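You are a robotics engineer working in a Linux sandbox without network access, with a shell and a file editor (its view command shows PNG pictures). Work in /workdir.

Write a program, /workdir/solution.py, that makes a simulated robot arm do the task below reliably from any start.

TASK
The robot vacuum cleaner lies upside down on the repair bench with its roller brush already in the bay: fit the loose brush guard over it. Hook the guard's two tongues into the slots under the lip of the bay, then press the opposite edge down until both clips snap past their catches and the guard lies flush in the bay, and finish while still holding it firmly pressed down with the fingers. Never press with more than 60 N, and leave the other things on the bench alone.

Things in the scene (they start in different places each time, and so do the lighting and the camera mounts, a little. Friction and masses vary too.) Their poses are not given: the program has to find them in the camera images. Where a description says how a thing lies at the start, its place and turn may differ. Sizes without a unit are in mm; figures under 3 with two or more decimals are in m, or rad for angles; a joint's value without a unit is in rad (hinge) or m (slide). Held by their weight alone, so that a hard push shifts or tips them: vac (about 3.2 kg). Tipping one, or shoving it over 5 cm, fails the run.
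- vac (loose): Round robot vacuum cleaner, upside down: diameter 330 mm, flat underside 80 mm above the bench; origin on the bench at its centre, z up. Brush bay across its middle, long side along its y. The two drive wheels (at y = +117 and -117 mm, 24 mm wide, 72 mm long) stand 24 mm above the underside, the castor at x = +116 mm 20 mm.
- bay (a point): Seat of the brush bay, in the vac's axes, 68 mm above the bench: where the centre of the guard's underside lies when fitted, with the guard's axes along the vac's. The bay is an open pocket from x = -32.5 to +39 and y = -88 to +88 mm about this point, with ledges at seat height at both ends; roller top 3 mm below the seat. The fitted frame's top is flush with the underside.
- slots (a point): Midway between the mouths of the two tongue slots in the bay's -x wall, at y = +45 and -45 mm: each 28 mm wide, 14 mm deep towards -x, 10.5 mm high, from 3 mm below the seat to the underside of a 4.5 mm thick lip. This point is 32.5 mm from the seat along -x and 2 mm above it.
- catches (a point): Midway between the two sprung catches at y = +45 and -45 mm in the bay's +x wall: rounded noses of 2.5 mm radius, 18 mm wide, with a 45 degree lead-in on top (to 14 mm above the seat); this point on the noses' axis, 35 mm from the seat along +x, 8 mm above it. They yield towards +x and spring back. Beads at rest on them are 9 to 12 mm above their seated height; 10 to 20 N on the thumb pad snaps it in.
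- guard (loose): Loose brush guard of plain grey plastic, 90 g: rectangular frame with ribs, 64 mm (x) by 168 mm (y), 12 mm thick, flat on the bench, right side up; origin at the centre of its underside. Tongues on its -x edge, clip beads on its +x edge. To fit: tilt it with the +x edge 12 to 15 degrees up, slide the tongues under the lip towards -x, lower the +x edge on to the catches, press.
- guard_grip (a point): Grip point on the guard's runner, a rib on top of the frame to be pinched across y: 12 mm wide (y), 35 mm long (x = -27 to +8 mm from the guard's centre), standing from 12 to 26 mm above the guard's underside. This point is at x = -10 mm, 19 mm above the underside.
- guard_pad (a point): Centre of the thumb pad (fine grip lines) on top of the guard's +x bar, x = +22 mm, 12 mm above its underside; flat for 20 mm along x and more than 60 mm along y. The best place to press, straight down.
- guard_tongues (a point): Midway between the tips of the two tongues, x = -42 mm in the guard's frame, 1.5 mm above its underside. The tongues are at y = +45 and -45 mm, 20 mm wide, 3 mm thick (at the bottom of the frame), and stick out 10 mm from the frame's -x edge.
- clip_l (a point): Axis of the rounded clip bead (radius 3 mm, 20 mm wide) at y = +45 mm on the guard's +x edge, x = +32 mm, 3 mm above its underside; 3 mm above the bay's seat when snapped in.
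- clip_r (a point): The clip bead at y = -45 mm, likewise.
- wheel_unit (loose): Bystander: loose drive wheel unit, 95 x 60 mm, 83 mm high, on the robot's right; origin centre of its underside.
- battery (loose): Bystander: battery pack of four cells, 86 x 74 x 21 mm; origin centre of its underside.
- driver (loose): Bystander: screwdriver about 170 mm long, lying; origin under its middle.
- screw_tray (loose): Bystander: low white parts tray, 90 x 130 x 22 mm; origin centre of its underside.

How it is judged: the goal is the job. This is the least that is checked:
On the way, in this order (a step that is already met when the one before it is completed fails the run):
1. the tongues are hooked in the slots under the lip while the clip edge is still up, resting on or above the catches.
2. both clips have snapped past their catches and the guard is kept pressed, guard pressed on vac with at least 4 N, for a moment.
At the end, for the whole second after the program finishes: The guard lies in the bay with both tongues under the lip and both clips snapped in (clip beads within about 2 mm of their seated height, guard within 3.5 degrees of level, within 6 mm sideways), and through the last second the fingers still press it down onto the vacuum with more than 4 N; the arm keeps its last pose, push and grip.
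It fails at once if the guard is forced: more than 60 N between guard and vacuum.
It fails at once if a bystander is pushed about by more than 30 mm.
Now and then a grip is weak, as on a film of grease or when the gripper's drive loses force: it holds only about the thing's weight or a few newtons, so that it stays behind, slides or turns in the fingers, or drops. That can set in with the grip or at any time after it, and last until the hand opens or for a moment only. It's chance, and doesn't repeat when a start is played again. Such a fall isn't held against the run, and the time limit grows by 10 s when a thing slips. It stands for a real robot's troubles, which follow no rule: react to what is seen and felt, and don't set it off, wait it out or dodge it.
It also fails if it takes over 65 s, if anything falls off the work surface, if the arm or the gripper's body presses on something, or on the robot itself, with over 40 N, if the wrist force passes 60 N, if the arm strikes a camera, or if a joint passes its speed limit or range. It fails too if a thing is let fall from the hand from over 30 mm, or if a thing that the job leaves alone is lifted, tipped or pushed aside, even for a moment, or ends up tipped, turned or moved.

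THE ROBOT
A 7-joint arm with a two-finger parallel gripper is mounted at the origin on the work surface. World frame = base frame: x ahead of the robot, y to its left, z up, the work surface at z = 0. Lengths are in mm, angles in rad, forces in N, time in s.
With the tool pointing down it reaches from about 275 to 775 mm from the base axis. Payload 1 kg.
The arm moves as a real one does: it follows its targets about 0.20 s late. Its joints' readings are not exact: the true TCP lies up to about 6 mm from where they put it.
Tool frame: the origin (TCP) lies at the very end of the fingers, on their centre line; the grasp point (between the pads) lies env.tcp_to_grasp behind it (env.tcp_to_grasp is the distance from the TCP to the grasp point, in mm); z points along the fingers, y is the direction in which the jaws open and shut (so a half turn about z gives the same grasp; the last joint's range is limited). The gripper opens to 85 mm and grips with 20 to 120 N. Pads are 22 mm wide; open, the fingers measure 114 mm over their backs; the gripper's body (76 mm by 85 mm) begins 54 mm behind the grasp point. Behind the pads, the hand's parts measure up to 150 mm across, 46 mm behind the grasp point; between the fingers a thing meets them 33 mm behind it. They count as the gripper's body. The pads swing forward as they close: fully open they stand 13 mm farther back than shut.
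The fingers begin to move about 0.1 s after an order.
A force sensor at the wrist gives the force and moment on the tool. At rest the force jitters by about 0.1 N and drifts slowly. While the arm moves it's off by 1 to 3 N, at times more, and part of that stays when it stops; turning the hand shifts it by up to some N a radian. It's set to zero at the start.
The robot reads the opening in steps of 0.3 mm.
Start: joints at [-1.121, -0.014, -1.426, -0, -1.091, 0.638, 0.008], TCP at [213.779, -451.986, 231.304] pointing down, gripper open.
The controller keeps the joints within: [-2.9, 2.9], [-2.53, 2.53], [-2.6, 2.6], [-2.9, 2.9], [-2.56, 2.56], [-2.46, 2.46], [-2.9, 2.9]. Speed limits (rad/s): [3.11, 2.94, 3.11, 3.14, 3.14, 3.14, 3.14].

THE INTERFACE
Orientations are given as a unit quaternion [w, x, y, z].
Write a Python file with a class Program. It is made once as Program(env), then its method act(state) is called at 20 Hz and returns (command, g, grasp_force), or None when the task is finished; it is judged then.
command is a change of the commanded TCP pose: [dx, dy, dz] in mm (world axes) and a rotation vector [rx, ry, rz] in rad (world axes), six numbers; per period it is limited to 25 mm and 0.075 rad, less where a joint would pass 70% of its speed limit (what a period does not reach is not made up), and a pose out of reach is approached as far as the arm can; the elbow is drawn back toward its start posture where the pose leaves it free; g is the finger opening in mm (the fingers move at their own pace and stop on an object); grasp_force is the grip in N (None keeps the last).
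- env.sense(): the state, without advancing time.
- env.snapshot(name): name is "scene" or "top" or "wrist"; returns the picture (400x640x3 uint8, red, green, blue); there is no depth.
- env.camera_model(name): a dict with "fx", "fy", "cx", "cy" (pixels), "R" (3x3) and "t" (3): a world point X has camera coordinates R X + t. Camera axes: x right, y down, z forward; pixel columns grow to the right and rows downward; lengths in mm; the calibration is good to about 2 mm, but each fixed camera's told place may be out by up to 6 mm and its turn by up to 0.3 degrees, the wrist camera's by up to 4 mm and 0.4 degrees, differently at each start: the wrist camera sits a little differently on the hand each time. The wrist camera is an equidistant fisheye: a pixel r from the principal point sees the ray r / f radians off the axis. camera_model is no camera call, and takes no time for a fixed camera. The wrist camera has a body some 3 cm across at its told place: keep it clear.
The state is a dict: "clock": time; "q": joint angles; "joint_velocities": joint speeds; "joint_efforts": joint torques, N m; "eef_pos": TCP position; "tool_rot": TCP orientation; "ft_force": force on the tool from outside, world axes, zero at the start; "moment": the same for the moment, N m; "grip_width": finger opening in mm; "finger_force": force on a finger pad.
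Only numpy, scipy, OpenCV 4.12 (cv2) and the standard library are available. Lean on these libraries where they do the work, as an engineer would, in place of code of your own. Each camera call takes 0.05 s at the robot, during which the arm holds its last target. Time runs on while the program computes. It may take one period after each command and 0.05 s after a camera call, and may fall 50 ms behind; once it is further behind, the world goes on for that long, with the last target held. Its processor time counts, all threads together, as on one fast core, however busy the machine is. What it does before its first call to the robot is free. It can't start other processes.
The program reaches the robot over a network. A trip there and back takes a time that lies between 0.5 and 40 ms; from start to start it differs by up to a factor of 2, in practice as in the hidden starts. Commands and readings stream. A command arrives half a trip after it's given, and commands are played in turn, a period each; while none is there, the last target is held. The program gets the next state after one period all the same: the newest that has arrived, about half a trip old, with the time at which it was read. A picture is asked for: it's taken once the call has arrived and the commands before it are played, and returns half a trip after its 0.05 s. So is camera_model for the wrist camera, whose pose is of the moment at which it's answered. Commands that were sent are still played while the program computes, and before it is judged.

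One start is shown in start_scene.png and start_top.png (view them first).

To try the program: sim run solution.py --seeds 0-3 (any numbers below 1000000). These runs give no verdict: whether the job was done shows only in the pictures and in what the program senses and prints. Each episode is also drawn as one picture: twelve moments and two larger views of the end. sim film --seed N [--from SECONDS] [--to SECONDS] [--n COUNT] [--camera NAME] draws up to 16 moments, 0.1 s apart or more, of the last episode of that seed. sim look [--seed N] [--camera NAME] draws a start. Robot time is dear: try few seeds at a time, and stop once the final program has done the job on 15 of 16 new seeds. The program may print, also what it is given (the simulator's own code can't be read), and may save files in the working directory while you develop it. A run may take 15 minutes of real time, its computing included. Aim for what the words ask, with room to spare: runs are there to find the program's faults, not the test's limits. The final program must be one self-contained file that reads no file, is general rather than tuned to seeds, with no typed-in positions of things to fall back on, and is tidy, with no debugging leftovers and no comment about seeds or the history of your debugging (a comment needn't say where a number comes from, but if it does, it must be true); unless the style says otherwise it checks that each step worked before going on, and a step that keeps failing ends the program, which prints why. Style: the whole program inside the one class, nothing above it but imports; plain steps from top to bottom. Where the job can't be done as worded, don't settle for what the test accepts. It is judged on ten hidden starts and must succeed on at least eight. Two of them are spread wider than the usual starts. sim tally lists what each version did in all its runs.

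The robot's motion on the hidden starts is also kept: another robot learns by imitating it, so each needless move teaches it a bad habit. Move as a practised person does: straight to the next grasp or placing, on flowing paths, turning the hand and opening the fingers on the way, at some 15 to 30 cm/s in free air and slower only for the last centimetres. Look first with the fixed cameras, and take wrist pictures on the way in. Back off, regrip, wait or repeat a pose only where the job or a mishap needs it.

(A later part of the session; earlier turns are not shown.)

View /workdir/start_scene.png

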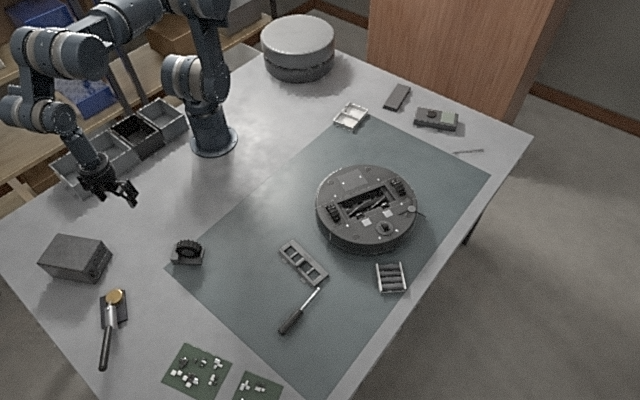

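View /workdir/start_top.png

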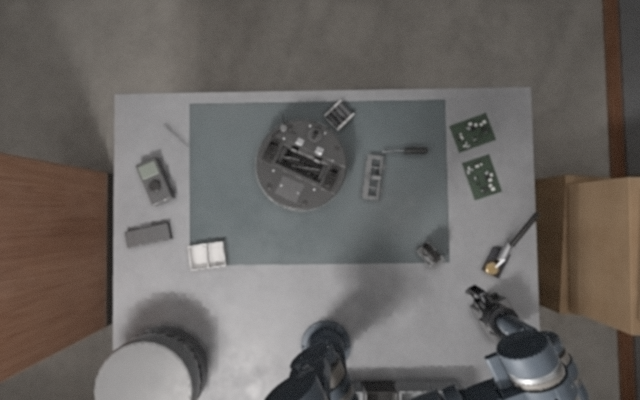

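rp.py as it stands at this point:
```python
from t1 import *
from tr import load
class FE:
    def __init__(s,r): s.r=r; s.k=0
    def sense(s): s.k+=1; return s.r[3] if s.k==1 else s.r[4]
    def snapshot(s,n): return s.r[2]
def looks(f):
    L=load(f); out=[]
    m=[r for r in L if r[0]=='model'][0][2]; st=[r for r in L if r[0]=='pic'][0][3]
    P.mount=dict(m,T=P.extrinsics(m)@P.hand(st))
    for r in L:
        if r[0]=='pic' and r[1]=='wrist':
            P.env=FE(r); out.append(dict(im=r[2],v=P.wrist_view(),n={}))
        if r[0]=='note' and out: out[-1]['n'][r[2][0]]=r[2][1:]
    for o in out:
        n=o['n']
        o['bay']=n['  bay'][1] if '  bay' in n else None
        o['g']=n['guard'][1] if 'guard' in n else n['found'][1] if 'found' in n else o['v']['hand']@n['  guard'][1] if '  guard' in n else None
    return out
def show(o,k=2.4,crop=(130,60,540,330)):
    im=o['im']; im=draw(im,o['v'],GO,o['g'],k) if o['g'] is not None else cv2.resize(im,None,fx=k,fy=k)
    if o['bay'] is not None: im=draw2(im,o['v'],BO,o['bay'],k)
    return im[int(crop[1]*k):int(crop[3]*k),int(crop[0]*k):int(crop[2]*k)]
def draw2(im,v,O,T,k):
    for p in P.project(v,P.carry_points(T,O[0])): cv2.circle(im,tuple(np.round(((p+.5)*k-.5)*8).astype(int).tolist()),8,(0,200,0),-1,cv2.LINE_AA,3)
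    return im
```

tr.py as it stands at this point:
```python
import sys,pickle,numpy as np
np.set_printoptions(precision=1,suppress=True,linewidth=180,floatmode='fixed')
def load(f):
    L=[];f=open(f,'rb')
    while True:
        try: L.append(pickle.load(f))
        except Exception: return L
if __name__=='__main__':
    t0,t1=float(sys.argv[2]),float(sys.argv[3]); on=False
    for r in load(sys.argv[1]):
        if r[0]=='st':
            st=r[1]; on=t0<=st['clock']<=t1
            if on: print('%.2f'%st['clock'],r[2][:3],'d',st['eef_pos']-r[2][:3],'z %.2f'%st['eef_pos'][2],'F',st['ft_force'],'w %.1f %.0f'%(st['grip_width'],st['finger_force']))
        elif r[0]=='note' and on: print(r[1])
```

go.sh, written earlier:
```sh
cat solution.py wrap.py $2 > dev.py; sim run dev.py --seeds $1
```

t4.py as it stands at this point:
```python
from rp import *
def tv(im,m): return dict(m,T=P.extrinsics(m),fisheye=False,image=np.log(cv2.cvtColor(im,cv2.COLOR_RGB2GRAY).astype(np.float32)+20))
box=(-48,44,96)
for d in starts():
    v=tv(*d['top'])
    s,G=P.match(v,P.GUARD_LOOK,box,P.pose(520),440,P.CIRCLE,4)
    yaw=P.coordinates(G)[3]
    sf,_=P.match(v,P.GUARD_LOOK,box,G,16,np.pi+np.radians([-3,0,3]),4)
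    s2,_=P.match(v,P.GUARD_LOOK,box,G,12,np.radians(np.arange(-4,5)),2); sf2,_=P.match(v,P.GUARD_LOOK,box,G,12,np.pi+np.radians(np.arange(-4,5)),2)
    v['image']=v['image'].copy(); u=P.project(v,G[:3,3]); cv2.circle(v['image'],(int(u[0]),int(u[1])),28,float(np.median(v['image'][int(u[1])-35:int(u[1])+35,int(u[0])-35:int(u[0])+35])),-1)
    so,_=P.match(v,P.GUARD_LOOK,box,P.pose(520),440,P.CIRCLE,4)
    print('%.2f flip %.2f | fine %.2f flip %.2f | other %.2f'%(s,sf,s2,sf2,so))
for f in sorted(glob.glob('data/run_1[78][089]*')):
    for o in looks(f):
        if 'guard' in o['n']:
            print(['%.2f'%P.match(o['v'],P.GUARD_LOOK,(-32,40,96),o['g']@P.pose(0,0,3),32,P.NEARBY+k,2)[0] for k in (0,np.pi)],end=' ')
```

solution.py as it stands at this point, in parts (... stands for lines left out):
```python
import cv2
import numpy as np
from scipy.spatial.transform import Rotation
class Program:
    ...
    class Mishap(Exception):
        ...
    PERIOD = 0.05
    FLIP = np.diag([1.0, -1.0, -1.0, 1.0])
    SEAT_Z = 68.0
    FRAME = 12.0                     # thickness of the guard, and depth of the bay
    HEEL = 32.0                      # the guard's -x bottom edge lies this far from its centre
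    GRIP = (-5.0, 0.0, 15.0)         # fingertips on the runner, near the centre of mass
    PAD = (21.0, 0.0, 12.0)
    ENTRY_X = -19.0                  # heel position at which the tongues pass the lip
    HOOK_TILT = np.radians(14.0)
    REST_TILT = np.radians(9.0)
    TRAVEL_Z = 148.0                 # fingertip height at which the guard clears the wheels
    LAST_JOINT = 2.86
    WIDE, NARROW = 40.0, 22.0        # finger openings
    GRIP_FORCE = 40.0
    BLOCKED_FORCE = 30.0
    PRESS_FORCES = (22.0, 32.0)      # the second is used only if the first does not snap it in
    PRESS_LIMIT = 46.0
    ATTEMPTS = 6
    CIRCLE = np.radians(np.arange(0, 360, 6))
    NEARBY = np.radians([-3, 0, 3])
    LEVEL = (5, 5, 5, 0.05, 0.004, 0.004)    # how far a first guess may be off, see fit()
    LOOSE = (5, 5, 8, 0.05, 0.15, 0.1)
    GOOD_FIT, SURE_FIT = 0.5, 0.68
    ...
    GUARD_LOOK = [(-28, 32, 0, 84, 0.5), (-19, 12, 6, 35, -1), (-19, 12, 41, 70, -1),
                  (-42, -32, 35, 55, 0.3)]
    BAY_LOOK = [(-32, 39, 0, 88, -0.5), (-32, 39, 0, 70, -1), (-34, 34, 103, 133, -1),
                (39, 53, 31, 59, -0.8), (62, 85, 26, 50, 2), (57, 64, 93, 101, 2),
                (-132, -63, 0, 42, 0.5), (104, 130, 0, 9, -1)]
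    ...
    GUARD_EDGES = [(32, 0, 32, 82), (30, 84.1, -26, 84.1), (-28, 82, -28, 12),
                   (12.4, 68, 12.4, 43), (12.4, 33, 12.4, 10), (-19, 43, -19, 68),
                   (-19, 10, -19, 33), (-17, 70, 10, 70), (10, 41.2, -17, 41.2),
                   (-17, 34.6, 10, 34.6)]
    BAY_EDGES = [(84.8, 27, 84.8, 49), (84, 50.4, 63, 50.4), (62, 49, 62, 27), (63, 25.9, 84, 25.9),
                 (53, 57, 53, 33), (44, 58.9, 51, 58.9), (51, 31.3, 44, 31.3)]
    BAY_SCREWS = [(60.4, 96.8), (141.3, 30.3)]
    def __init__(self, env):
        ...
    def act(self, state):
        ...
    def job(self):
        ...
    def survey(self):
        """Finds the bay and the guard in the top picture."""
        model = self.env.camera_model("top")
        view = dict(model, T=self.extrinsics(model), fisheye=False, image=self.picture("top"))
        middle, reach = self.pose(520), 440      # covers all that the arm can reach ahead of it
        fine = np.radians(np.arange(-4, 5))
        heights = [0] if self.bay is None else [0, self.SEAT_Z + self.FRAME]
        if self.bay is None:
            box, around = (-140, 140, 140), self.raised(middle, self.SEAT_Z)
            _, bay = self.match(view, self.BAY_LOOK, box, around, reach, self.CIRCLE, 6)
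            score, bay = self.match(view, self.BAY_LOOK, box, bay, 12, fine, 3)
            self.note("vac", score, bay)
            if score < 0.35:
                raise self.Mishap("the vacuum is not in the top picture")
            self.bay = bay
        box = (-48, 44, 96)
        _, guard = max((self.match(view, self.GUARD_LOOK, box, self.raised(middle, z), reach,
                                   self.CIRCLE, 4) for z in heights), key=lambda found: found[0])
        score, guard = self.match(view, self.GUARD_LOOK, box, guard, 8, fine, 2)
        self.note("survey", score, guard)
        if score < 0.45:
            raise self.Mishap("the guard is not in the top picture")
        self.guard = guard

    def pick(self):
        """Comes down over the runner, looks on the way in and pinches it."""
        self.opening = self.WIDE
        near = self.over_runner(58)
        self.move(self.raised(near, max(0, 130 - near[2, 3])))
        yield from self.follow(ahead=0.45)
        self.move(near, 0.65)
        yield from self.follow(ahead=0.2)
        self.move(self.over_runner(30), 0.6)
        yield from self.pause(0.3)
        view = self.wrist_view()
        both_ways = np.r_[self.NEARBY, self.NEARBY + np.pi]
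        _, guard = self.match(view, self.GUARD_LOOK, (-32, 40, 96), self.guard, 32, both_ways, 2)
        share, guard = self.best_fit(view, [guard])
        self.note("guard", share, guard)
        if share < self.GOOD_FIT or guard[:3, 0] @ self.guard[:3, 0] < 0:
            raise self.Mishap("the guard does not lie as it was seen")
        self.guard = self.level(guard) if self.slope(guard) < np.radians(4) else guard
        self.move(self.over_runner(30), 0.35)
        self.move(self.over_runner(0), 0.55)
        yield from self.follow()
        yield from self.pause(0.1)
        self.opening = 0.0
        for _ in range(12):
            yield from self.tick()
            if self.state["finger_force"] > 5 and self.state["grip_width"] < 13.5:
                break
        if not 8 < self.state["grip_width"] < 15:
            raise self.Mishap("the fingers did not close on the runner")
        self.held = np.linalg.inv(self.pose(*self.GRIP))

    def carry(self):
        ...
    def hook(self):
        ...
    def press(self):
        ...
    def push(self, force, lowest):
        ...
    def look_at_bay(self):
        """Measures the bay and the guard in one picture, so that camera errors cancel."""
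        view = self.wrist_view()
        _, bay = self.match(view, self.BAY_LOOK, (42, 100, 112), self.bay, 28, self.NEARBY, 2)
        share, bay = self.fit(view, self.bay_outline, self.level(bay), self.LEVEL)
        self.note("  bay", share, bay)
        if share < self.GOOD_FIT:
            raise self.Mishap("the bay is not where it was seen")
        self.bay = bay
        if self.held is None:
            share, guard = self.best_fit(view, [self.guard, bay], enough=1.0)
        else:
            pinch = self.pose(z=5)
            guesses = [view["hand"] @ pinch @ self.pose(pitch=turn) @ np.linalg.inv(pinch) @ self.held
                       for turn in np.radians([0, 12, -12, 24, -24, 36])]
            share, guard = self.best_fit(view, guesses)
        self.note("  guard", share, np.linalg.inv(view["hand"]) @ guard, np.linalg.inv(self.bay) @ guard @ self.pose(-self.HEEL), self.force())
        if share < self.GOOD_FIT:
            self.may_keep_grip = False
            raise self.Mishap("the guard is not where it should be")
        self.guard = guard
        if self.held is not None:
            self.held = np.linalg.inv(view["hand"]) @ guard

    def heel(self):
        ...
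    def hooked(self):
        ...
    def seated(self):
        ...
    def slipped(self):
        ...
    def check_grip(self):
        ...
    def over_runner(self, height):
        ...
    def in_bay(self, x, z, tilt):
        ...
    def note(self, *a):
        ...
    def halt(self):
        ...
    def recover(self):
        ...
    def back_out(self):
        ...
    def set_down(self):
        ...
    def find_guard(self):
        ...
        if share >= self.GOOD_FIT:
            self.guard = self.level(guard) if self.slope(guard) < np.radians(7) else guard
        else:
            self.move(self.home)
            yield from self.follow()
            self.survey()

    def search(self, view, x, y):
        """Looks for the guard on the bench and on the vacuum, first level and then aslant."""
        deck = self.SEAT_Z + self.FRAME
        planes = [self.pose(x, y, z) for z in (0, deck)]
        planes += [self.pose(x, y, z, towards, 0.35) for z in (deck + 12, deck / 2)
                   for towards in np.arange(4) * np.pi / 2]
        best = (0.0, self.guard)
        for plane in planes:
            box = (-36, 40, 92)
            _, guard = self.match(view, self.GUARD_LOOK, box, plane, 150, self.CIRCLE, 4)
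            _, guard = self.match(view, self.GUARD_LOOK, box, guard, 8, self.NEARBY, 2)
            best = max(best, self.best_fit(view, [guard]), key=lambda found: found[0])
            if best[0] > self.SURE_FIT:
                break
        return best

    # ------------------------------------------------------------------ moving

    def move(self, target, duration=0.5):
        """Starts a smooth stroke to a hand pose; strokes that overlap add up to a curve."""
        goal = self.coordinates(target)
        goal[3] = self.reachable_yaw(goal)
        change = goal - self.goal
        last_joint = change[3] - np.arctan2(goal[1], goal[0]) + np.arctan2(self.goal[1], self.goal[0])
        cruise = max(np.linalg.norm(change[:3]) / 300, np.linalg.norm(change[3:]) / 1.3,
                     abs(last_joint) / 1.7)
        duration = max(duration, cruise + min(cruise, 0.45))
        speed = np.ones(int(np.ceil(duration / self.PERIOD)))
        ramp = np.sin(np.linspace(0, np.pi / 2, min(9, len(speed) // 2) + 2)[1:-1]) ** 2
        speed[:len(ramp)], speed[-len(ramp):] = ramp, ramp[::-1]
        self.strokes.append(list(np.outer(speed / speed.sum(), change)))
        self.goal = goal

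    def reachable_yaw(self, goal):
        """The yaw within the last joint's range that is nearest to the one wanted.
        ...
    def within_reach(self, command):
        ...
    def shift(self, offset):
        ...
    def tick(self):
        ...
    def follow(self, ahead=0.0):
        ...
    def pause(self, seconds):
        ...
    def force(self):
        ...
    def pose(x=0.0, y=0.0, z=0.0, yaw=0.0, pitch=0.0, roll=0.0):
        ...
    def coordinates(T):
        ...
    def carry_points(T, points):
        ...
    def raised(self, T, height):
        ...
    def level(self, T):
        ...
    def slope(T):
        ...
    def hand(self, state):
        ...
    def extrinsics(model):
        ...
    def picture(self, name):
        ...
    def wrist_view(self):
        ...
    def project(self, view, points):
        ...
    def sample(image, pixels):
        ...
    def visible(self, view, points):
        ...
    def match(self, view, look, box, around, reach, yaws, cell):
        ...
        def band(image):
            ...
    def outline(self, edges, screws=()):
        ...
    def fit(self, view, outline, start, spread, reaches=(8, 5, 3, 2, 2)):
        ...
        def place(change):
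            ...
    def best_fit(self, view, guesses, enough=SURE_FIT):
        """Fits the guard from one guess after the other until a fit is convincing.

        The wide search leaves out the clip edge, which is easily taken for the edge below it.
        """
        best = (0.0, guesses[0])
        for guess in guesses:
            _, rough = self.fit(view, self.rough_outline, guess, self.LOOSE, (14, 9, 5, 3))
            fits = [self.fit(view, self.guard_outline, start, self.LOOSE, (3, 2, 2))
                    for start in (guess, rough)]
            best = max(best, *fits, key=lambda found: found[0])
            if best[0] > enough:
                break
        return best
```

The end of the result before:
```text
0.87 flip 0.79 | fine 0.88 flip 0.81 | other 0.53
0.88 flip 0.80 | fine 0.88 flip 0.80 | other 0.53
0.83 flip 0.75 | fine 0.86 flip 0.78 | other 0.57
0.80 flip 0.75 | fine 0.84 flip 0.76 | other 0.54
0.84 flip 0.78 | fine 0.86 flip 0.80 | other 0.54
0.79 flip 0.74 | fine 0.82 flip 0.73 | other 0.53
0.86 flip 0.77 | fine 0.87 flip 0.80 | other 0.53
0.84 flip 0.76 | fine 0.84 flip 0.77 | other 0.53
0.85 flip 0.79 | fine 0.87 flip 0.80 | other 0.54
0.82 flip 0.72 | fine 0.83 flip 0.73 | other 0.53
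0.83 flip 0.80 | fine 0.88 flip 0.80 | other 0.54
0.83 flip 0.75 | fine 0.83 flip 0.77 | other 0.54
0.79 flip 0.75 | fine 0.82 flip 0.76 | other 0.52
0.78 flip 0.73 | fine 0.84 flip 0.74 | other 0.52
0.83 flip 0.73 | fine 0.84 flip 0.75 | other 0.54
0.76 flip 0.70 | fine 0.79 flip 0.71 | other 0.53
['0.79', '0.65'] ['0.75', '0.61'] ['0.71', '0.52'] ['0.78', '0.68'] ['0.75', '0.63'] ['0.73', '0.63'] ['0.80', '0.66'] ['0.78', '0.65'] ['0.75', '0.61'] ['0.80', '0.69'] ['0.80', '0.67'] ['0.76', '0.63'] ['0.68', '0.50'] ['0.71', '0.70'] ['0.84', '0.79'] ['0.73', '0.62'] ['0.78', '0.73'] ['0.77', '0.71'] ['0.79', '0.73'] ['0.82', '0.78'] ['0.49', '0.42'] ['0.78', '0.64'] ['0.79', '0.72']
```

```bash
cd /workdir; python3 - <<'E'
s=open('solution.py').read()
def rep(a,b):
    global s
    assert s.count(a)==1,(a,s.count(a)); s=s.replace(a,b)
rep('''        view = self.wrist_view()
        both_ways = np.r_[self.NEARBY, self.NEARBY + np.pi]
        _, guard = self.match(view, self.GUARD_LOOK, (-32, 40, 96), self.guard, 32, both_ways, 2)
        share, guard = self.best_fit(view, [guard])
''','''        share, guard = self.measure_guard(self.wrist_view(), self.guard, 32)
''')
rep('''            box = (-36, 40, 92)
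            _, guard = self.match(view, self.GUARD_LOOK, box, plane, 150, self.CIRCLE, 4)
            _, guard = self.match(view, self.GUARD_LOOK, box, guard, 8, self.NEARBY, 2)
            best = max(best, self.best_fit(view, [guard]), key=lambda found: found[0])
''','''            _, guard = self.match(view, self.GUARD_LOOK, (-36, 40, 92), plane, 150, self.CIRCLE, 4)
            best = max(best, self.measure_guard(view, guard, 12), key=lambda found: found[0])
''')
rep('''        score, guard = self.match(view, self.GUARD_LOOK, box, guard, 8, fine, 2)''','''        score, guard = self.match(view, self.GUARD_LOOK, box, guard, 12, np.r_[fine, fine + np.pi], 2)''')
rep("score < 0.45","score < 0.6")
s+='''
    def measure_guard(self, view, around, reach):
        """Matches and fits the guard near a pose, both ways round unless the first is clear."""
        guesses = (self.match(view, self.GUARD_LOOK, (-32, 40, 96), around, reach,
                              self.NEARBY + turn, 2)[1] for turn in (0, np.pi))
        return self.best_fit(view, guesses, enough=0.85)
'''
rep("best = (0.0, guesses[0])","best = (-1.0, None)")
open('solution.py','w').write(s)
E
cat > t5.py <<'E'
from rp import *
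P.guard_outline=GO; P.rough_outline=P.outline(P.GUARD_EDGES[1:])
for f in sorted(glob.glob('data/run_1[78][089]*')):
    for o in looks(f):
        if 'guard' in o['n'] or 'found' in o['n']:
            print(['%.2f'%P.best_fit(o['v'],[P.match(o['v'],P.GUARD_LOOK,(-32,40,96),o['g']@P.pose(0,0,3),32,P.NEARBY+k,2)[1]])[0] for k in (0,np.pi)],end=' ')
E
python3 t5.py; echo; cp drop.py d1.py; echo "DISTS=[190,172,165,120,90,50,20]" >> d1.py; sh go.sh 16-23 d1.py | grep -v -e '  bay' -e drawn -e '  guard' -e printed
```

```text
['0.94', '0.61'] ['0.97', '0.61'] ['0.94', '0.40'] ['1.00', '0.64'] ['0.89', '0.41'] ['0.91', '0.63'] ['0.96', '0.70'] ['0.94', '0.69'] ['0.98', '0.64'] ['1.00', '0.62'] ['0.83', '0.61'] ['0.95', '0.68'] ['0.91', '0.63'] ['0.99', '0.66'] ['0.89', '0.34'] ['0.98', '0.70'] ['0.87', '0.55'] ['0.86', '0.61'] ['0.95', '0.68'] ['0.93', '0.57'] ['0.69', '0.60'] ['0.96', '0.61'] ['0.79', '0.58'] ['0.98', '0.67'] ['0.91', '0.54'] ['0.92', '0.63'] ['0.57', '0.64'] ['0.79', '0.57'] ['0.98', '0.64'] ['0.78', '0.54'] ['0.82', '0.56'] 
seed 16: ran (17.66 s, 0.35 s of it while the program computed)
  peaks (forces smoothed over 0.04 s; joint_speed as a share of its limit): {'wrist_N': 31.74, 'joint_speed': 0.51}
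    data/run_182605982.pkl
    0.00 vac 0.59 [625.5 254.4 68.0 -9.0 0.0 0.0]
    0.00 survey 0.84 [608.6 -252.7 0.0 -166.0 0.0 0.0]
    2.60 guard 0.99 [619.6 -248.3 4.7 -166.2 -0.2 -0.1]
    6.65 INJECT 20 [630.6 240.7 152.6]
    Attempt 1: the guard is not where it should be.
    Attempt 2: the guard slipped out of the fingers.
    8.02 found 0.83 [638.9 255.7 84.9 -8.0 -11.8 -3.4]
    8.97 guard 0.89 [637.9 256.3 84.7 -8.2 -9.9 -3.1]
    16.35   beads [-1.1 -0.4]
    The guard is snapped in and held pressed down.
seed 17: ran (31.59 s, 1.17 s of it while the program computed)
  peaks (forces smoothed over 0.04 s; joint_speed as a share of its limit): {'wrist_N': 31.9, 'joint_speed': 0.5}
    data/run_182603928.pkl
    0.00 vac 0.62 [487.7 -135.4 68.0 -8.0 0.0 0.0]
    0.00 survey 0.89 [472.2 307.7 0.0 45.0 0.0 0.0]
    3.77 guard 0.97 [480.2 307.5 3.5 44.8 -0.7 0.0]
    Attempt 1: the guard slipped out of the fingers.
    6.33 found 0.99 [471.3 299.8 4.2 42.8 -1.3 0.2]
    7.19 guard 0.95 [470.7 299.6 3.7 42.8 0.0 0.1]
    Attempt 2: the guard slipped out of the fingers.
    9.66 found 1.00 [468.0 299.3 4.3 42.7 -0.7 0.3]
    10.57 guard 0.99 [467.8 299.6 3.6 42.6 -0.4 0.1]
    13.53 INJECT 120 [485.8 -22.3 154.1]
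    Attempt 3: the guard slipped out of the fingers.
    14.58 found 0.58 [494.7 -89.0 98.4 -162.6 -42.2 -27.8]
    18.16 guard 0.75 [503.0 -90.7 93.1 6.7 21.3 21.5]
    Attempt 4: the guard does not lie as it was seen.
    19.52 found 0.60 [496.4 -90.2 97.2 6.4 21.6 22.0]
    23.02 guard 0.74 [505.6 -88.6 93.9 6.3 20.5 21.2]
    30.29   beads [-2.1 -0.4]
    The guard is snapped in and held pressed down.
seed 18: ran (18.06 s, 0.34 s of it while the program computed)
  peaks (forces smoothed over 0.04 s; joint_speed as a share of its limit): {'wrist_N': 28.2, 'joint_speed': 0.64}
    data/run_182604220.pkl
    0.00 vac 0.58 [542.1 285.7 68.0 -24.0 0.0 0.0]
    0.00 survey 0.79 [532.4 -166.5 0.0 141.0 0.0 0.0]
    3.92 guard 0.88 [540.7 -173.0 4.1 140.3 -0.2 -0.3]
    7.17 INJECT 190 [546.6 102.9 154.5]
    Attempt 1: the guard slipped out of the fingers.
    8.24 found 0.76 [550.5 150.6 93.0 23.0 3.7 10.2]
    9.42 guard 0.82 [551.4 148.8 92.9 22.0 1.0 16.7]
    16.75   beads [-0.5 -0.5]
    The guard is snapped in and held pressed down.
seed 19: ran (17.22 s, 0.27 s of it while the program computed)
  peaks (forces smoothed over 0.04 s; joint_speed as a share of its limit): {'wrist_N': 28.72, 'joint_speed': 0.6}
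    data/run_182604503.pkl
    0.00 vac 0.58 [530.2 251.6 68.0 -25.0 0.0 0.0]
    0.00 survey 0.83 [435.6 -205.6 0.0 106.0 0.0 0.0]
    3.35 guard 0.93 [433.8 -213.1 0.9 104.7 -1.3 -0.1]
    6.70 INJECT 120 [510.4 141.6 153.3]
    Attempt 1: the guard slipped out of the fingers.
    7.77 found 0.90 [530.4 199.0 93.0 -10.2 18.1 0.8]
    8.89 guard 0.88 [530.7 198.5 93.0 -10.5 17.2 0.6]
    15.92   beads [-1.8 -0.9]
    The guard is snapped in and held pressed down.
seed 20: ran (16.22 s, 0.31 s of it while the program computed)
  peaks (forces smoothed over 0.04 s; joint_speed as a share of its limit): {'wrist_N': 30.31, 'joint_speed': 0.53}
    data/run_182842940.pkl
    0.00 vac 0.67 [553.1 206.9 68.0 1.0 0.0 0.0]
    0.00 survey 0.80 [432.2 -198.3 0.0 -54.0 0.0 0.0]
    2.32 guard 0.89 [437.7 -189.0 3.3 -54.2 2.9 0.8]
    5.32 INJECT 90 [530.1 126.9 153. ]
    Attempt 1: the guard slipped out of the fingers.
    6.63 found 0.94 [555.4 183.2 88.7 -5.6 17.2 -16.0]
    7.78 guard 0.81 [554.9 183.0 87.8 -5.1 15.9 -15.9]
    14.92   beads [-1.7 -0.4]
    The guard is snapped in and held pressed down.
seed 21: stopped at 11.77 s: the force at the wrist passed 60 N (11.77 s, 0.58 s of it while the program computed)
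  peaks (forces smoothed over 0.04 s; joint_speed as a share of its limit): {'wrist_N': 60.77, 'joint_speed': 0.6}
    data/run_182873104.pkl
    0.00 vac 0.69 [531.1 -218.4 68.0 -24.0 0.0 0.0]
    0.00 survey 0.84 [602.6 225.3 0.0 -14.0 0.0 0.0]
    3.68 guard 0.90 [600.3 221.6 2.9 -14.2 0.3 -0.1]
    6.78 INJECT 90 [ 546.2 -139.3  153.8]
    Attempt 1: the guard slipped out of the fingers.
    8.10 found 0.57 [520.2 -207.9 24.4 155.1 -17.0 -13.2]
    11.60 guard 0.55 [536.2 -205.5 37.8 156.6 -27.2 -12.1]
    Attempt 2: the hand is blocked.
seed 22: ran (16.52 s, 0.27 s of it while the program computed)
  peaks (forces smoothed over 0.04 s; joint_speed as a share of its limit): {'wrist_N': 31.86, 'joint_speed': 0.23}
    data/run_182880152.pkl
    0.00 vac 0.60 [437.4 268.8 68.0 8.0 0.0 0.0]
    0.00 survey 0.88 [538.0 -160.0 0.0 -2.0 0.0 0.0]
    2.48 guard 0.98 [543.2 -155.3 0.6 -1.9 -1.1 0.0]
    5.88 INJECT 20 [444.  257.7 153.5]
    Attempt 1: the guard has slipped in the fingers.
    Attempt 2: the guard slipped out of the fingers.
    7.24 found 0.76 [449.4 272.4 77.9 7.9 -11.2 0.9]
    8.19 guard 0.83 [449.6 272.3 77.3 7.9 -12.3 0.6]
    15.22   beads [-0.8 -0.7]
    The guard is snapped in and held pressed down.
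seed 23: ran (18.31 s, 0.38 s of it while the program computed)
  peaks (forces smoothed over 0.04 s; joint_speed as a share of its limit): {'wrist_N': 27.92, 'joint_speed': 0.37}
    data/run_183043301.pkl
    0.00 vac 0.70 [581.0 -69.8 68.0 -22.0 0.0 0.0]
    0.00 survey 0.85 [610.3 290.9 0.0 140.0 0.0 0.0]
    3.88 guard 0.98 [613.2 296.1 5.6 140.4 -0.6 -1.0]
    7.88 INJECT 20 [587.9 -54.5 152.6]
    Attempt 1: the guard has slipped in the fingers.
    Attempt 2: the guard slipped out of the fingers.
    9.30 found 0.71 [594.0 -70.2 82.2 -22.4 -13.8 1.8]
    10.32 guard 0.78 [593.3 -69.6 81.8 -22.2 -12.7 0.9]
    17.00   beads [-1.3 -0.2]
    The guard is snapped in and held pressed down.
8 run
```

```bash
cd /workdir; python3 -c "
from rp import *
A=looks('data/run_182873104.pkl'); B=looks('data/run_182603928.pkl')
save('a.png',tile([show(o,1.5,(0,0,640,400)) for o in (A[1],A[2],B[5],B[6],B[7],B[8])],2))"; python3 tr.py data/run_182603928.pkl 4.5 5.6; python3 tr.py data/run_182603928.pkl 7.9 9
```

View /workdir/a.png

```text
4.52 [476.6 304.0  18.5] d [-0.6 -0.4  1.2] z 19.76 F [-1.2 -2.2  0.3] w 40.1 0
4.57 [476.6 304.0  18.5] d [-0.2 -0.3  1.2] z 19.69 F [-1.1 -2.4  0.1] w 35.4 0
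4.62 [476.6 304.0  18.5] d [-0.0 -0.2  1.2] z 19.70 F [-1.1 -2.3  0.5] w 28.0 0
4.67 [476.6 304.0  18.5] d [ 0.1 -0.2  1.2] z 19.71 F [-1.3 -2.3  0.3] w 20.4 0
4.72 [476.6 304.0  18.5] d [ 0.2 -0.2  1.2] z 19.72 F [ 0.4 -3.9  0.4] w 12.8 0
4.77 [476.6 304.0  18.9] d [ 0.4 -0.1  1.0] z 19.83 F [-2.7 -3.5 10.7] w 10.7 42
4.82 [476.6 304.0  20.3] d [ 0.4 -0.1 -0.4] z 19.83 F [-3.1 -3.1 12.1] w 10.7 42
4.87 [476.6 304.0  23.2] d [ 0.4 -0.1 -3.4] z 19.83 F [-3.0 -3.0 12.1] w 10.7 42
4.92 [476.6 304.0  28.2] d [ 0.4 -0.1 -8.5] z 19.72 F [-0.6 -2.2  4.3] w 10.7 42
4.97 [476.6 304.0  35.4] d [  0.4  -0.1 -15.7] z 19.72 F [-1.2 -2.5 -0.6] w 10.7 41
5.02 [476.6 304.0  44.8] d [  0.4  -0.1 -25.1] z 19.71 F [-1.2 -2.4 -0.9] w 11.3 20
5.07 [476.6 304.0  56.2] d [  0.1  -0.3 -36.5] z 19.67 F [-0.3 -1.7 -0.8] w 11.5 18
5.12 [476.6 304.0  69.2] d [ -1.9  -1.6 -48.7] z 20.55 F [-1.1 -2.3 -2.2] w 11.5 17
5.17 [476.6 304.0  83.3] d [ -3.9  -2.9 -58.8] z 24.45 F [-1.7 -2.9 -2.3] w 11.5 17
5.22 [476.6 303.7  97.3] d [ -4.2  -2.7 -65.3] z 32.02 F [-1.5 -2.8 -1.8] w 11.5 16
5.27 [476.7 302.3 110.3] d [ -3.2  -0.7 -67.4] z 42.86 F [-1.0 -2.1 -1.8] w 11.5 14
5.32 [476.8 299.2 121.7] d [ -1.9   3.3 -65.7] z 56.05 F [-0.5 -1.4 -1.3] w 11.5 8
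5.37 [476.8 299.2 121.7] d [ -0.4   4.1 -51.2] z 70.52 F [-0.6 -2.2 -0.1] w 5.5 0
5.42 [476.8 299.2 121.7] d [  0.9   4.4 -36.5] z 85.26 F [-0.6 -1.2  0.6] w 0.3 0
5.47 [476.8 299.2 121.7] d [  2.0   4.0 -22.6] z 99.13 F [-0.8 -1.8  1.7] w 0.0 0
5.52 [476.8 299.2 122.1] d [  3.0   3.4 -11.7] z 110.38 F [-0.3 -1.5  1.4] w 4.7 0
5.57 [476.8 299.2 123.4] d [ 3.6  2.7 -5.7] z 117.65 F [-1.0 -2.3  2.0] w 12.1 0
7.94 [467.0 296.2  18.7] d [-0.2 -0.6  1.4] z 20.11 F [-1.1 -1.7  0.5] w 40.1 0
7.99 [467.0 296.2  18.7] d [ 0.1 -0.4  1.3] z 20.02 F [-1.1 -2.2  0.4] w 35.4 0
8.04 [467.0 296.2  18.7] d [ 0.4 -0.2  1.4] z 20.04 F [-1.0 -2.0  0.6] w 28.0 0
8.09 [467.0 296.2  18.7] d [ 0.5 -0.1  1.4] z 20.04 F [-0.9 -2.1  0.3] w 20.4 0
8.14 [467.0 296.2  18.7] d [ 0.6 -0.1  1.4] z 20.05 F [ 1.0 -5.0  0.9] w 12.8 1
8.19 [467.0 296.2  19.0] d [0.7 0.1 1.1] z 20.16 F [-2.5 -3.6 11.4] w 10.7 42
8.24 [467.0 296.2  20.4] d [ 0.7  0.1 -0.2] z 20.17 F [-2.6 -3.7 12.5] w 10.7 42
8.29 [467.0 296.2  23.4] d [ 0.7  0.1 -3.2] z 20.17 F [-2.6 -3.6 12.7] w 10.7 42
8.34 [467.0 296.2  28.3] d [ 0.7  0.1 -8.3] z 20.06 F [-0.7 -2.0  4.5] w 10.7 42
8.39 [467.0 296.2  35.5] d [  0.7   0.1 -15.5] z 20.05 F [-1.1 -2.2 -0.5] w 10.7 41
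8.44 [467.0 296.2  44.9] d [  0.7   0.1 -24.9] z 20.05 F [-1.0 -2.2  0.1] w 11.8 6
8.49 [467.0 296.2  56.3] d [  0.5  -0.1 -36.2] z 20.08 F [-0.1 -1.4 -0.2] w 11.8 4
8.54 [467.0 296.2  69.3] d [ -1.5  -1.4 -48.3] z 21.03 F [-1.0 -1.7 -1.5] w 11.8 3
8.59 [467.0 296.2  83.3] d [ -3.8  -2.8 -58.5] z 24.79 F [-1.5 -2.9 -1.6] w 11.8 3
8.64 [467.0 295.8  97.4] d [ -4.4  -2.8 -65.2] z 32.20 F [-1.7 -2.6 -0.7] w 11.3 0
8.69 [467.0 295.8  97.4] d [ -3.5  -2.3 -54.4] z 42.94 F [-0.8 -1.6 -1.8] w 3.7 0
8.74 [467.0 295.8  97.4] d [ -2.0  -1.3 -41.3] z 56.08 F [-1.2 -1.6  0.2] w 0.0 0
8.79 [467.0 295.8  97.4] d [ -0.4  -0.2 -27.1] z 70.30 F [-1.9 -1.7  0.3] w 0.0 0
8.84 [467.0 295.8  98.0] d [  1.7   1.1 -15.0] z 83.06 F [-0.8 -1.1  1.2] w 4.7 0
8.89 [467.0 295.8 100.6] d [ 3.3  2.1 -8.5] z 92.05 F [-1.0 -1.3  2.3] w 12.1 0
8.94 [466.5 295.4 106.1] d [ 4.0  2.7 -9.3] z 96.74 F [-1.2 -2.1  1.5] w 19.7 0
8.99 [464.6 293.7 115.3] d [  4.8   3.7 -17.1] z 98.19 F [-0.9 -1.9  0.7] w 27.0 0
```

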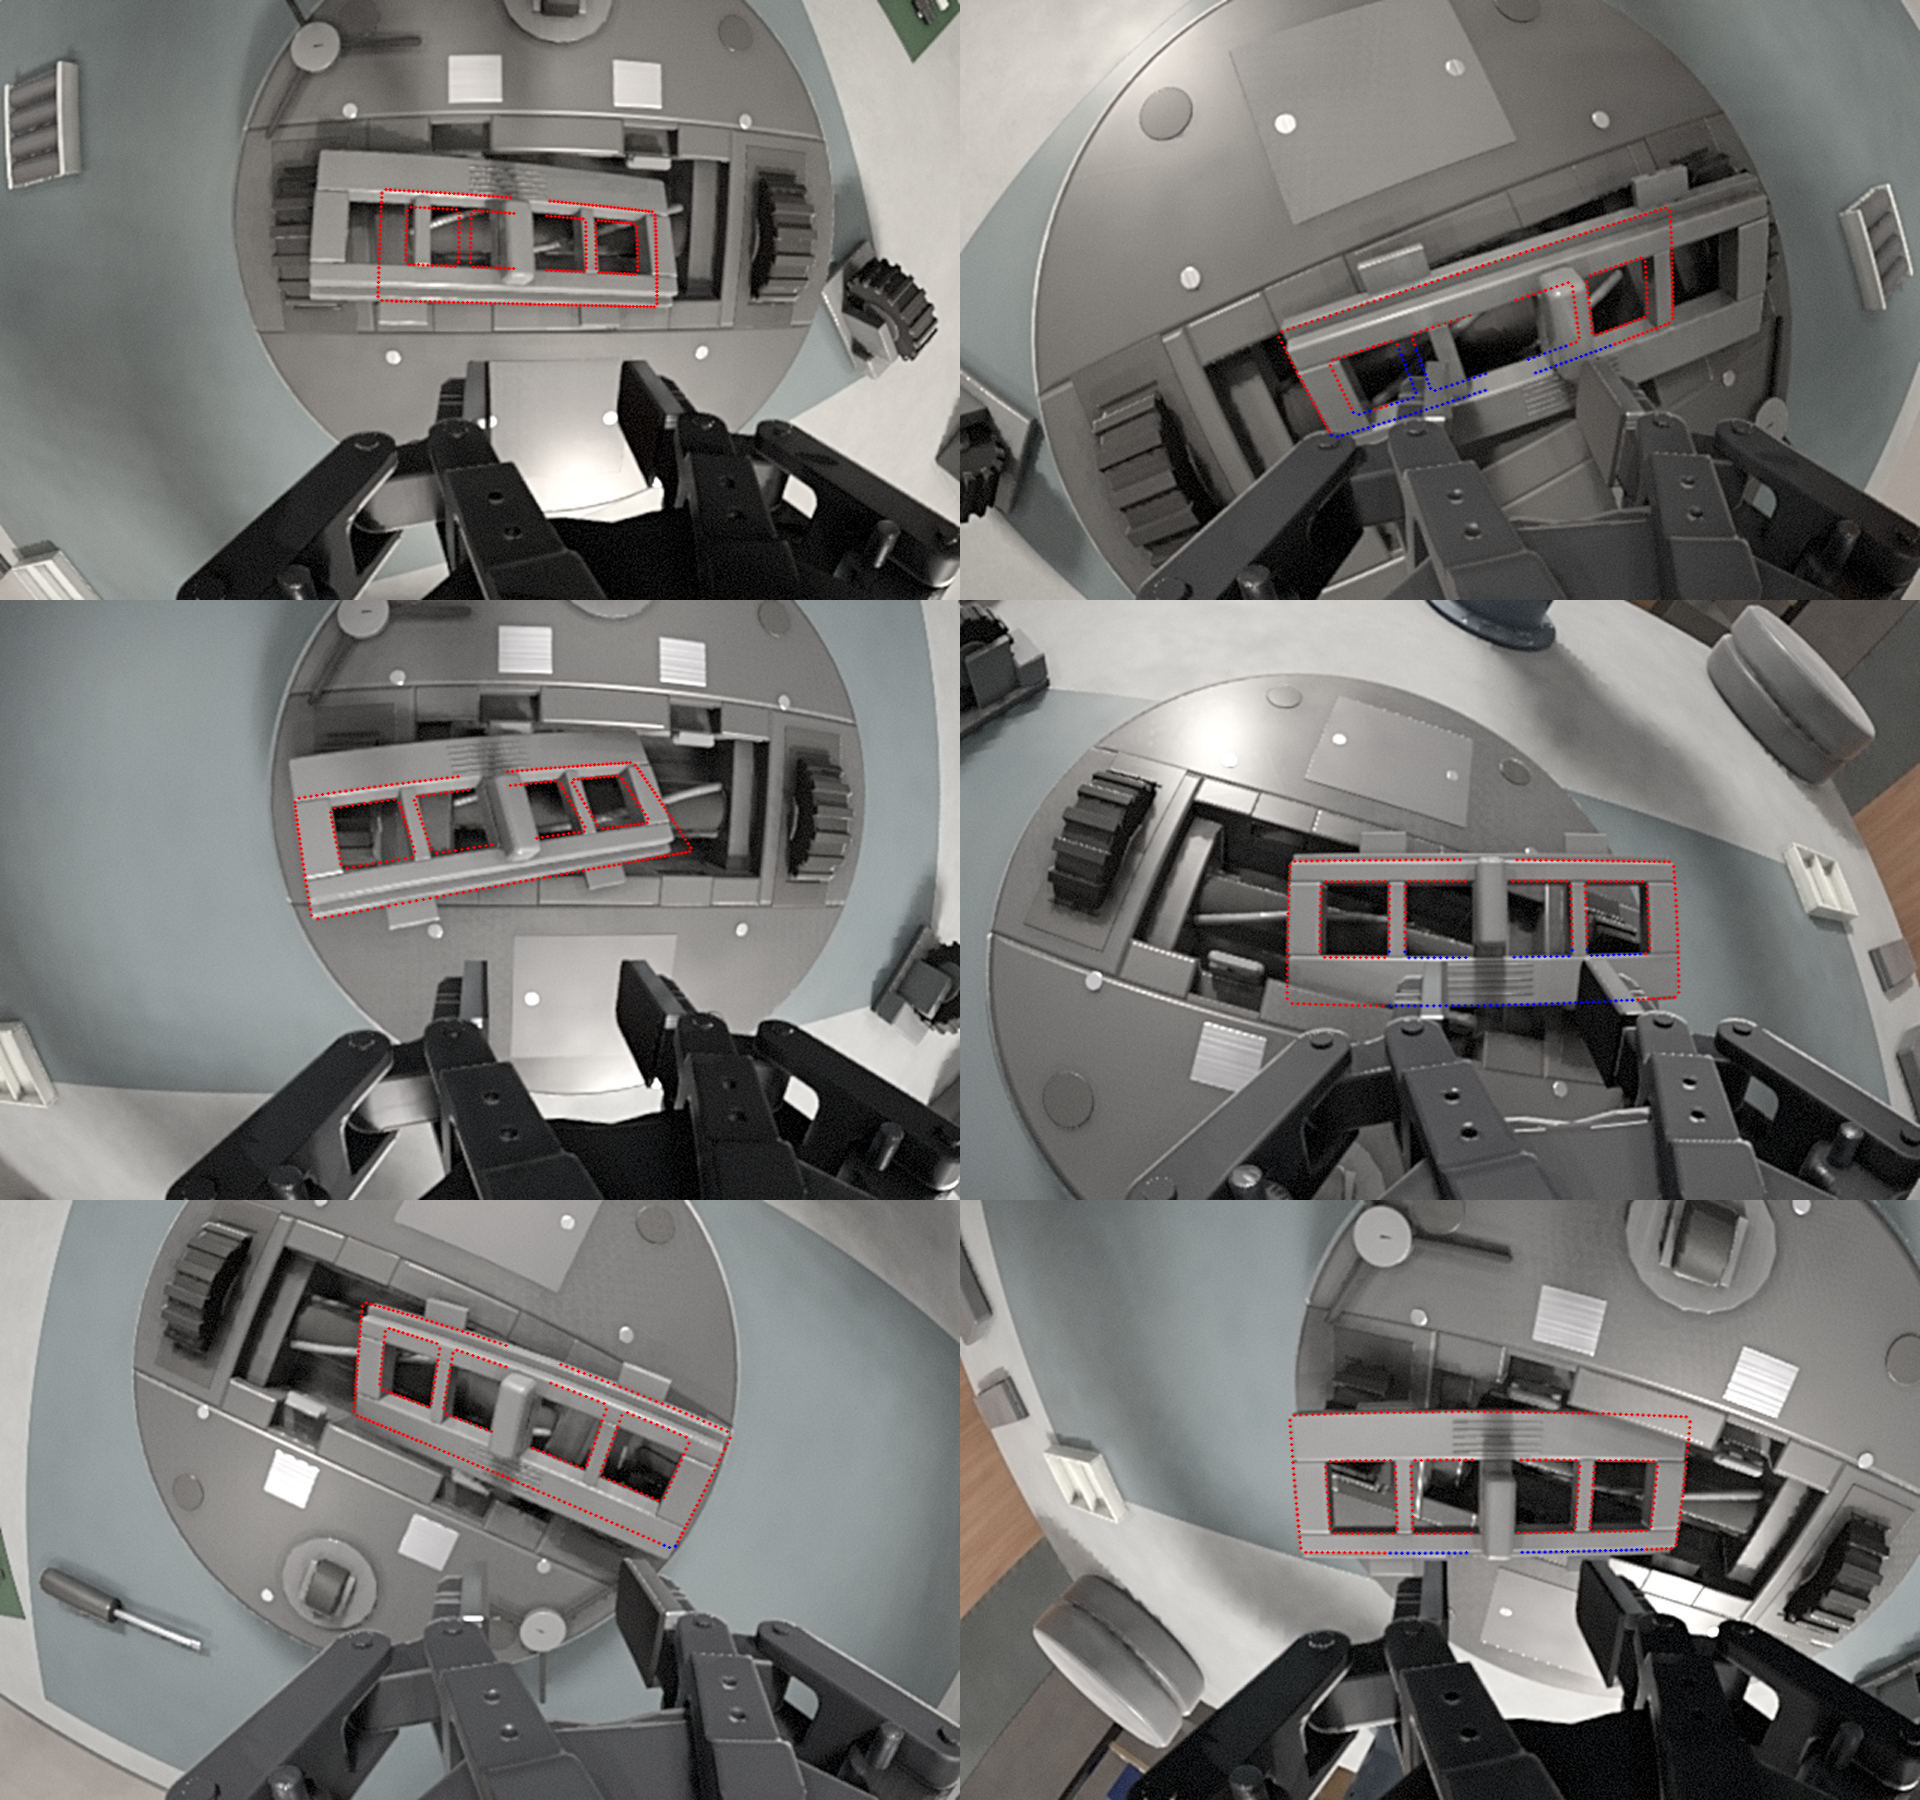

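```bash
cd /workdir; python3 - <<'E'
s=open('solution.py').read()
a=s.index("    def search(self"); b=s.index("    # ------------------------------------------------------------------ moving")
s=s[:a]+'''    def search(self, view, x, y):
        """Looks for the guard on the bench, on the vacuum or in between, level or aslant."""
        box, slants = (-36, 40, 92), np.radians([0, -18, 18])
        best = (0.0, self.guard)
        for z in (0, 88, 40):
            _, flat = self.match(view, self.GUARD_LOOK, box, self.pose(x, y, z), 150, self.CIRCLE, 4)
            if not self.possible(flat):
                continue
            tries = [self.match(view, self.GUARD_LOOK, box, flat @ self.pose(0, 0, 0, turn, pitch, roll),
                                15, 2 * self.NEARBY, 3)
                     for turn in (0, np.pi) for pitch in slants for roll in slants]
            for _, guess in sorted(tries, key=lambda found: -found[0])[:6]:
                _, guess = self.best_fit(view, [guess])
                share, guard = self.best_fit(view, [guess])
                score, _ = self.match(view, self.GUARD_LOOK, box, guard, 0, [0], 2)
                self.note("   try", z, share, score, guard)
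                if self.possible(guard) and (share + score) / 2 > best[0]:
                    best = ((share + score) / 2, guard)
                if best[0] > 0.82:
                    return best
        return best

    def possible(self, guard):
        """Whether the guard could lie like that: not in the bench or the vacuum, nor in the air."""
        distance = np.linalg.norm(guard[:2, 3] - self.bay[:2, 3])
        lowest = self.SEAT_Z if distance < 150 else 0
        highest = self.SEAT_Z + 40 if distance < 230 else 25
        return lowest - 12 < guard[2, 3] < highest + 12 and self.slope(guard) < np.radians(50)

'''+s[b:]
open('solution.py','w').write(s)
E
cat > t6.py <<'E'
from rp import *
import sys
P.guard_outline=GO; P.rough_outline=P.outline(P.GUARD_EDGES[1:])
V=len(sys.argv)>2
P.note=lambda *a: print('      ',a[1],'%.2f %.2f'%a[2:4],co(a[4])) if V else None
out=[]
for f in sorted(glob.glob(sys.argv[1])):
    A=looks(f); P.bay=[r for r in load(f) if r[0]=='note'][0][2][2]
    for i,o in enumerate(A):
        if 'found' in o['n']:
            x,y=(o['v']['hand']@P.pose(50))[:2,3]; P.guard=P.pose(x,y); t=time.time()
            q,G=P.search(o['v'],x,y)
            print(f[-9:-4],i,'%.2f'%q,co(G),'next',co(A[i+1]['g']) if i+1<len(A) and A[i+1]['g'] is not None else None,'%.2fs'%(time.time()-t))
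            o['g']=G; out.append(show(o,1,(100,0,580,300)))
save('a.png',tile(out,4))
E
OMP_NUM_THREADS=1 python3 t6.py 'data/run_1[78][0-9]*'
```

View /workdir/a.png

```text
67925 5 0.89 [ 602.2 -135.0   74.4  -23.6  -10.2   -0.4] next [ 601.2 -134.2   74.3  -23.9   -7.4    0.2] 0.25s
67661 2 0.85 [ 493.4 -199.3   83.1   16.4   -1.5   -0.5] next [ 493.1 -199.0   82.9   16.5   -1.5   -0.8] 0.10s
56603 1 0.85 [539.6 138.1  93.4 -16.9  14.6   0.4] next [540.1 137.7  93.4 -17.1  13.4   0.4] 0.12s
56956 1 0.76 [488.6  76.2   3.2  52.8   3.1   0.5] next [488.1  76.5   0.3  52.8  -1.8  -0.2] 0.50s
56956 3 0.83 [475.9  67.4   3.5  56.1  -5.0  -0.6] next [475.7  67.2  -1.1  56.2  -0.3  -0.8] 0.13s
57131 1 0.85 [ 556.8  -65.4    3.6 -131.2   -4.9    0.9] next [ 557.1  -65.6    2.0 -131.1   -1.4    0.0] 0.13s
57131 3 0.75 [485.3 146.5 100.0 -52.6  20.1   3.5] next [487.6 144.1  99.5 -52.7  20.1   3.3] 0.44s
57973 1 0.78 [629.3 185.2  99.6 -24.0 -17.6   5.9] next [629.6 185.7  99.9 -24.2 -18.2   6.4] 0.44s
03928 1 0.85 [471.2 299.8   4.2  42.8  -1.3   0.2] next [470.7 299.6   3.7  42.8   0.0   0.1] 0.13s
03928 3 0.86 [468.0 299.3   4.3  42.7  -0.8   0.3] next [467.8 299.6   3.6  42.6  -0.4   0.1] 0.14s
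03928 5 0.63 [500.2 -88.4  95.8  11.9  34.1  23.5] next [503.0 -90.7  93.1   6.7  21.3  21.5] 0.44s
03928 7 0.69 [ 492.2  -91.0   99.1 -167.4  -36.2  -23.8] next [505.6 -88.6  93.9   6.3  20.5  21.2] 0.38s
04220 1 0.69 [550.6 150.7  93.6  22.9   3.6  10.8] next [551.4 148.8  92.9  22.0   1.0  16.7] 0.28s
04503 1 0.87 [530.5 199.0  93.0 -10.2  18.0   0.9] next [530.7 198.5  93.0 -10.5  17.2   0.6] 0.26s
05982 2 0.84 [638.9 255.7  84.9  -7.9 -11.9  -3.5] next [637.9 256.3  84.7  -8.2  -9.9  -3.1] 0.10s
42940 1 0.91 [555.4 183.2  88.7  -5.6  17.2 -16.0] next [554.9 183.0  87.8  -5.1  15.9 -15.9] 0.23s
73104 1 0.62 [ 536.8 -198.5   87.4  -20.7   37.7   12.6] next [ 536.2 -205.5   37.8  156.6  -27.2  -12.1] 0.53s
80152 2 0.79 [449.3 272.4  77.9   7.9 -11.2   0.9] next [449.6 272.3  77.3   7.9 -12.3   0.6] 0.28s
43301 2 0.77 [594.0 -70.2  82.2 -22.4 -13.9   1.8] next [593.3 -69.6  81.8 -22.2 -12.7   0.9] 0.29s
```

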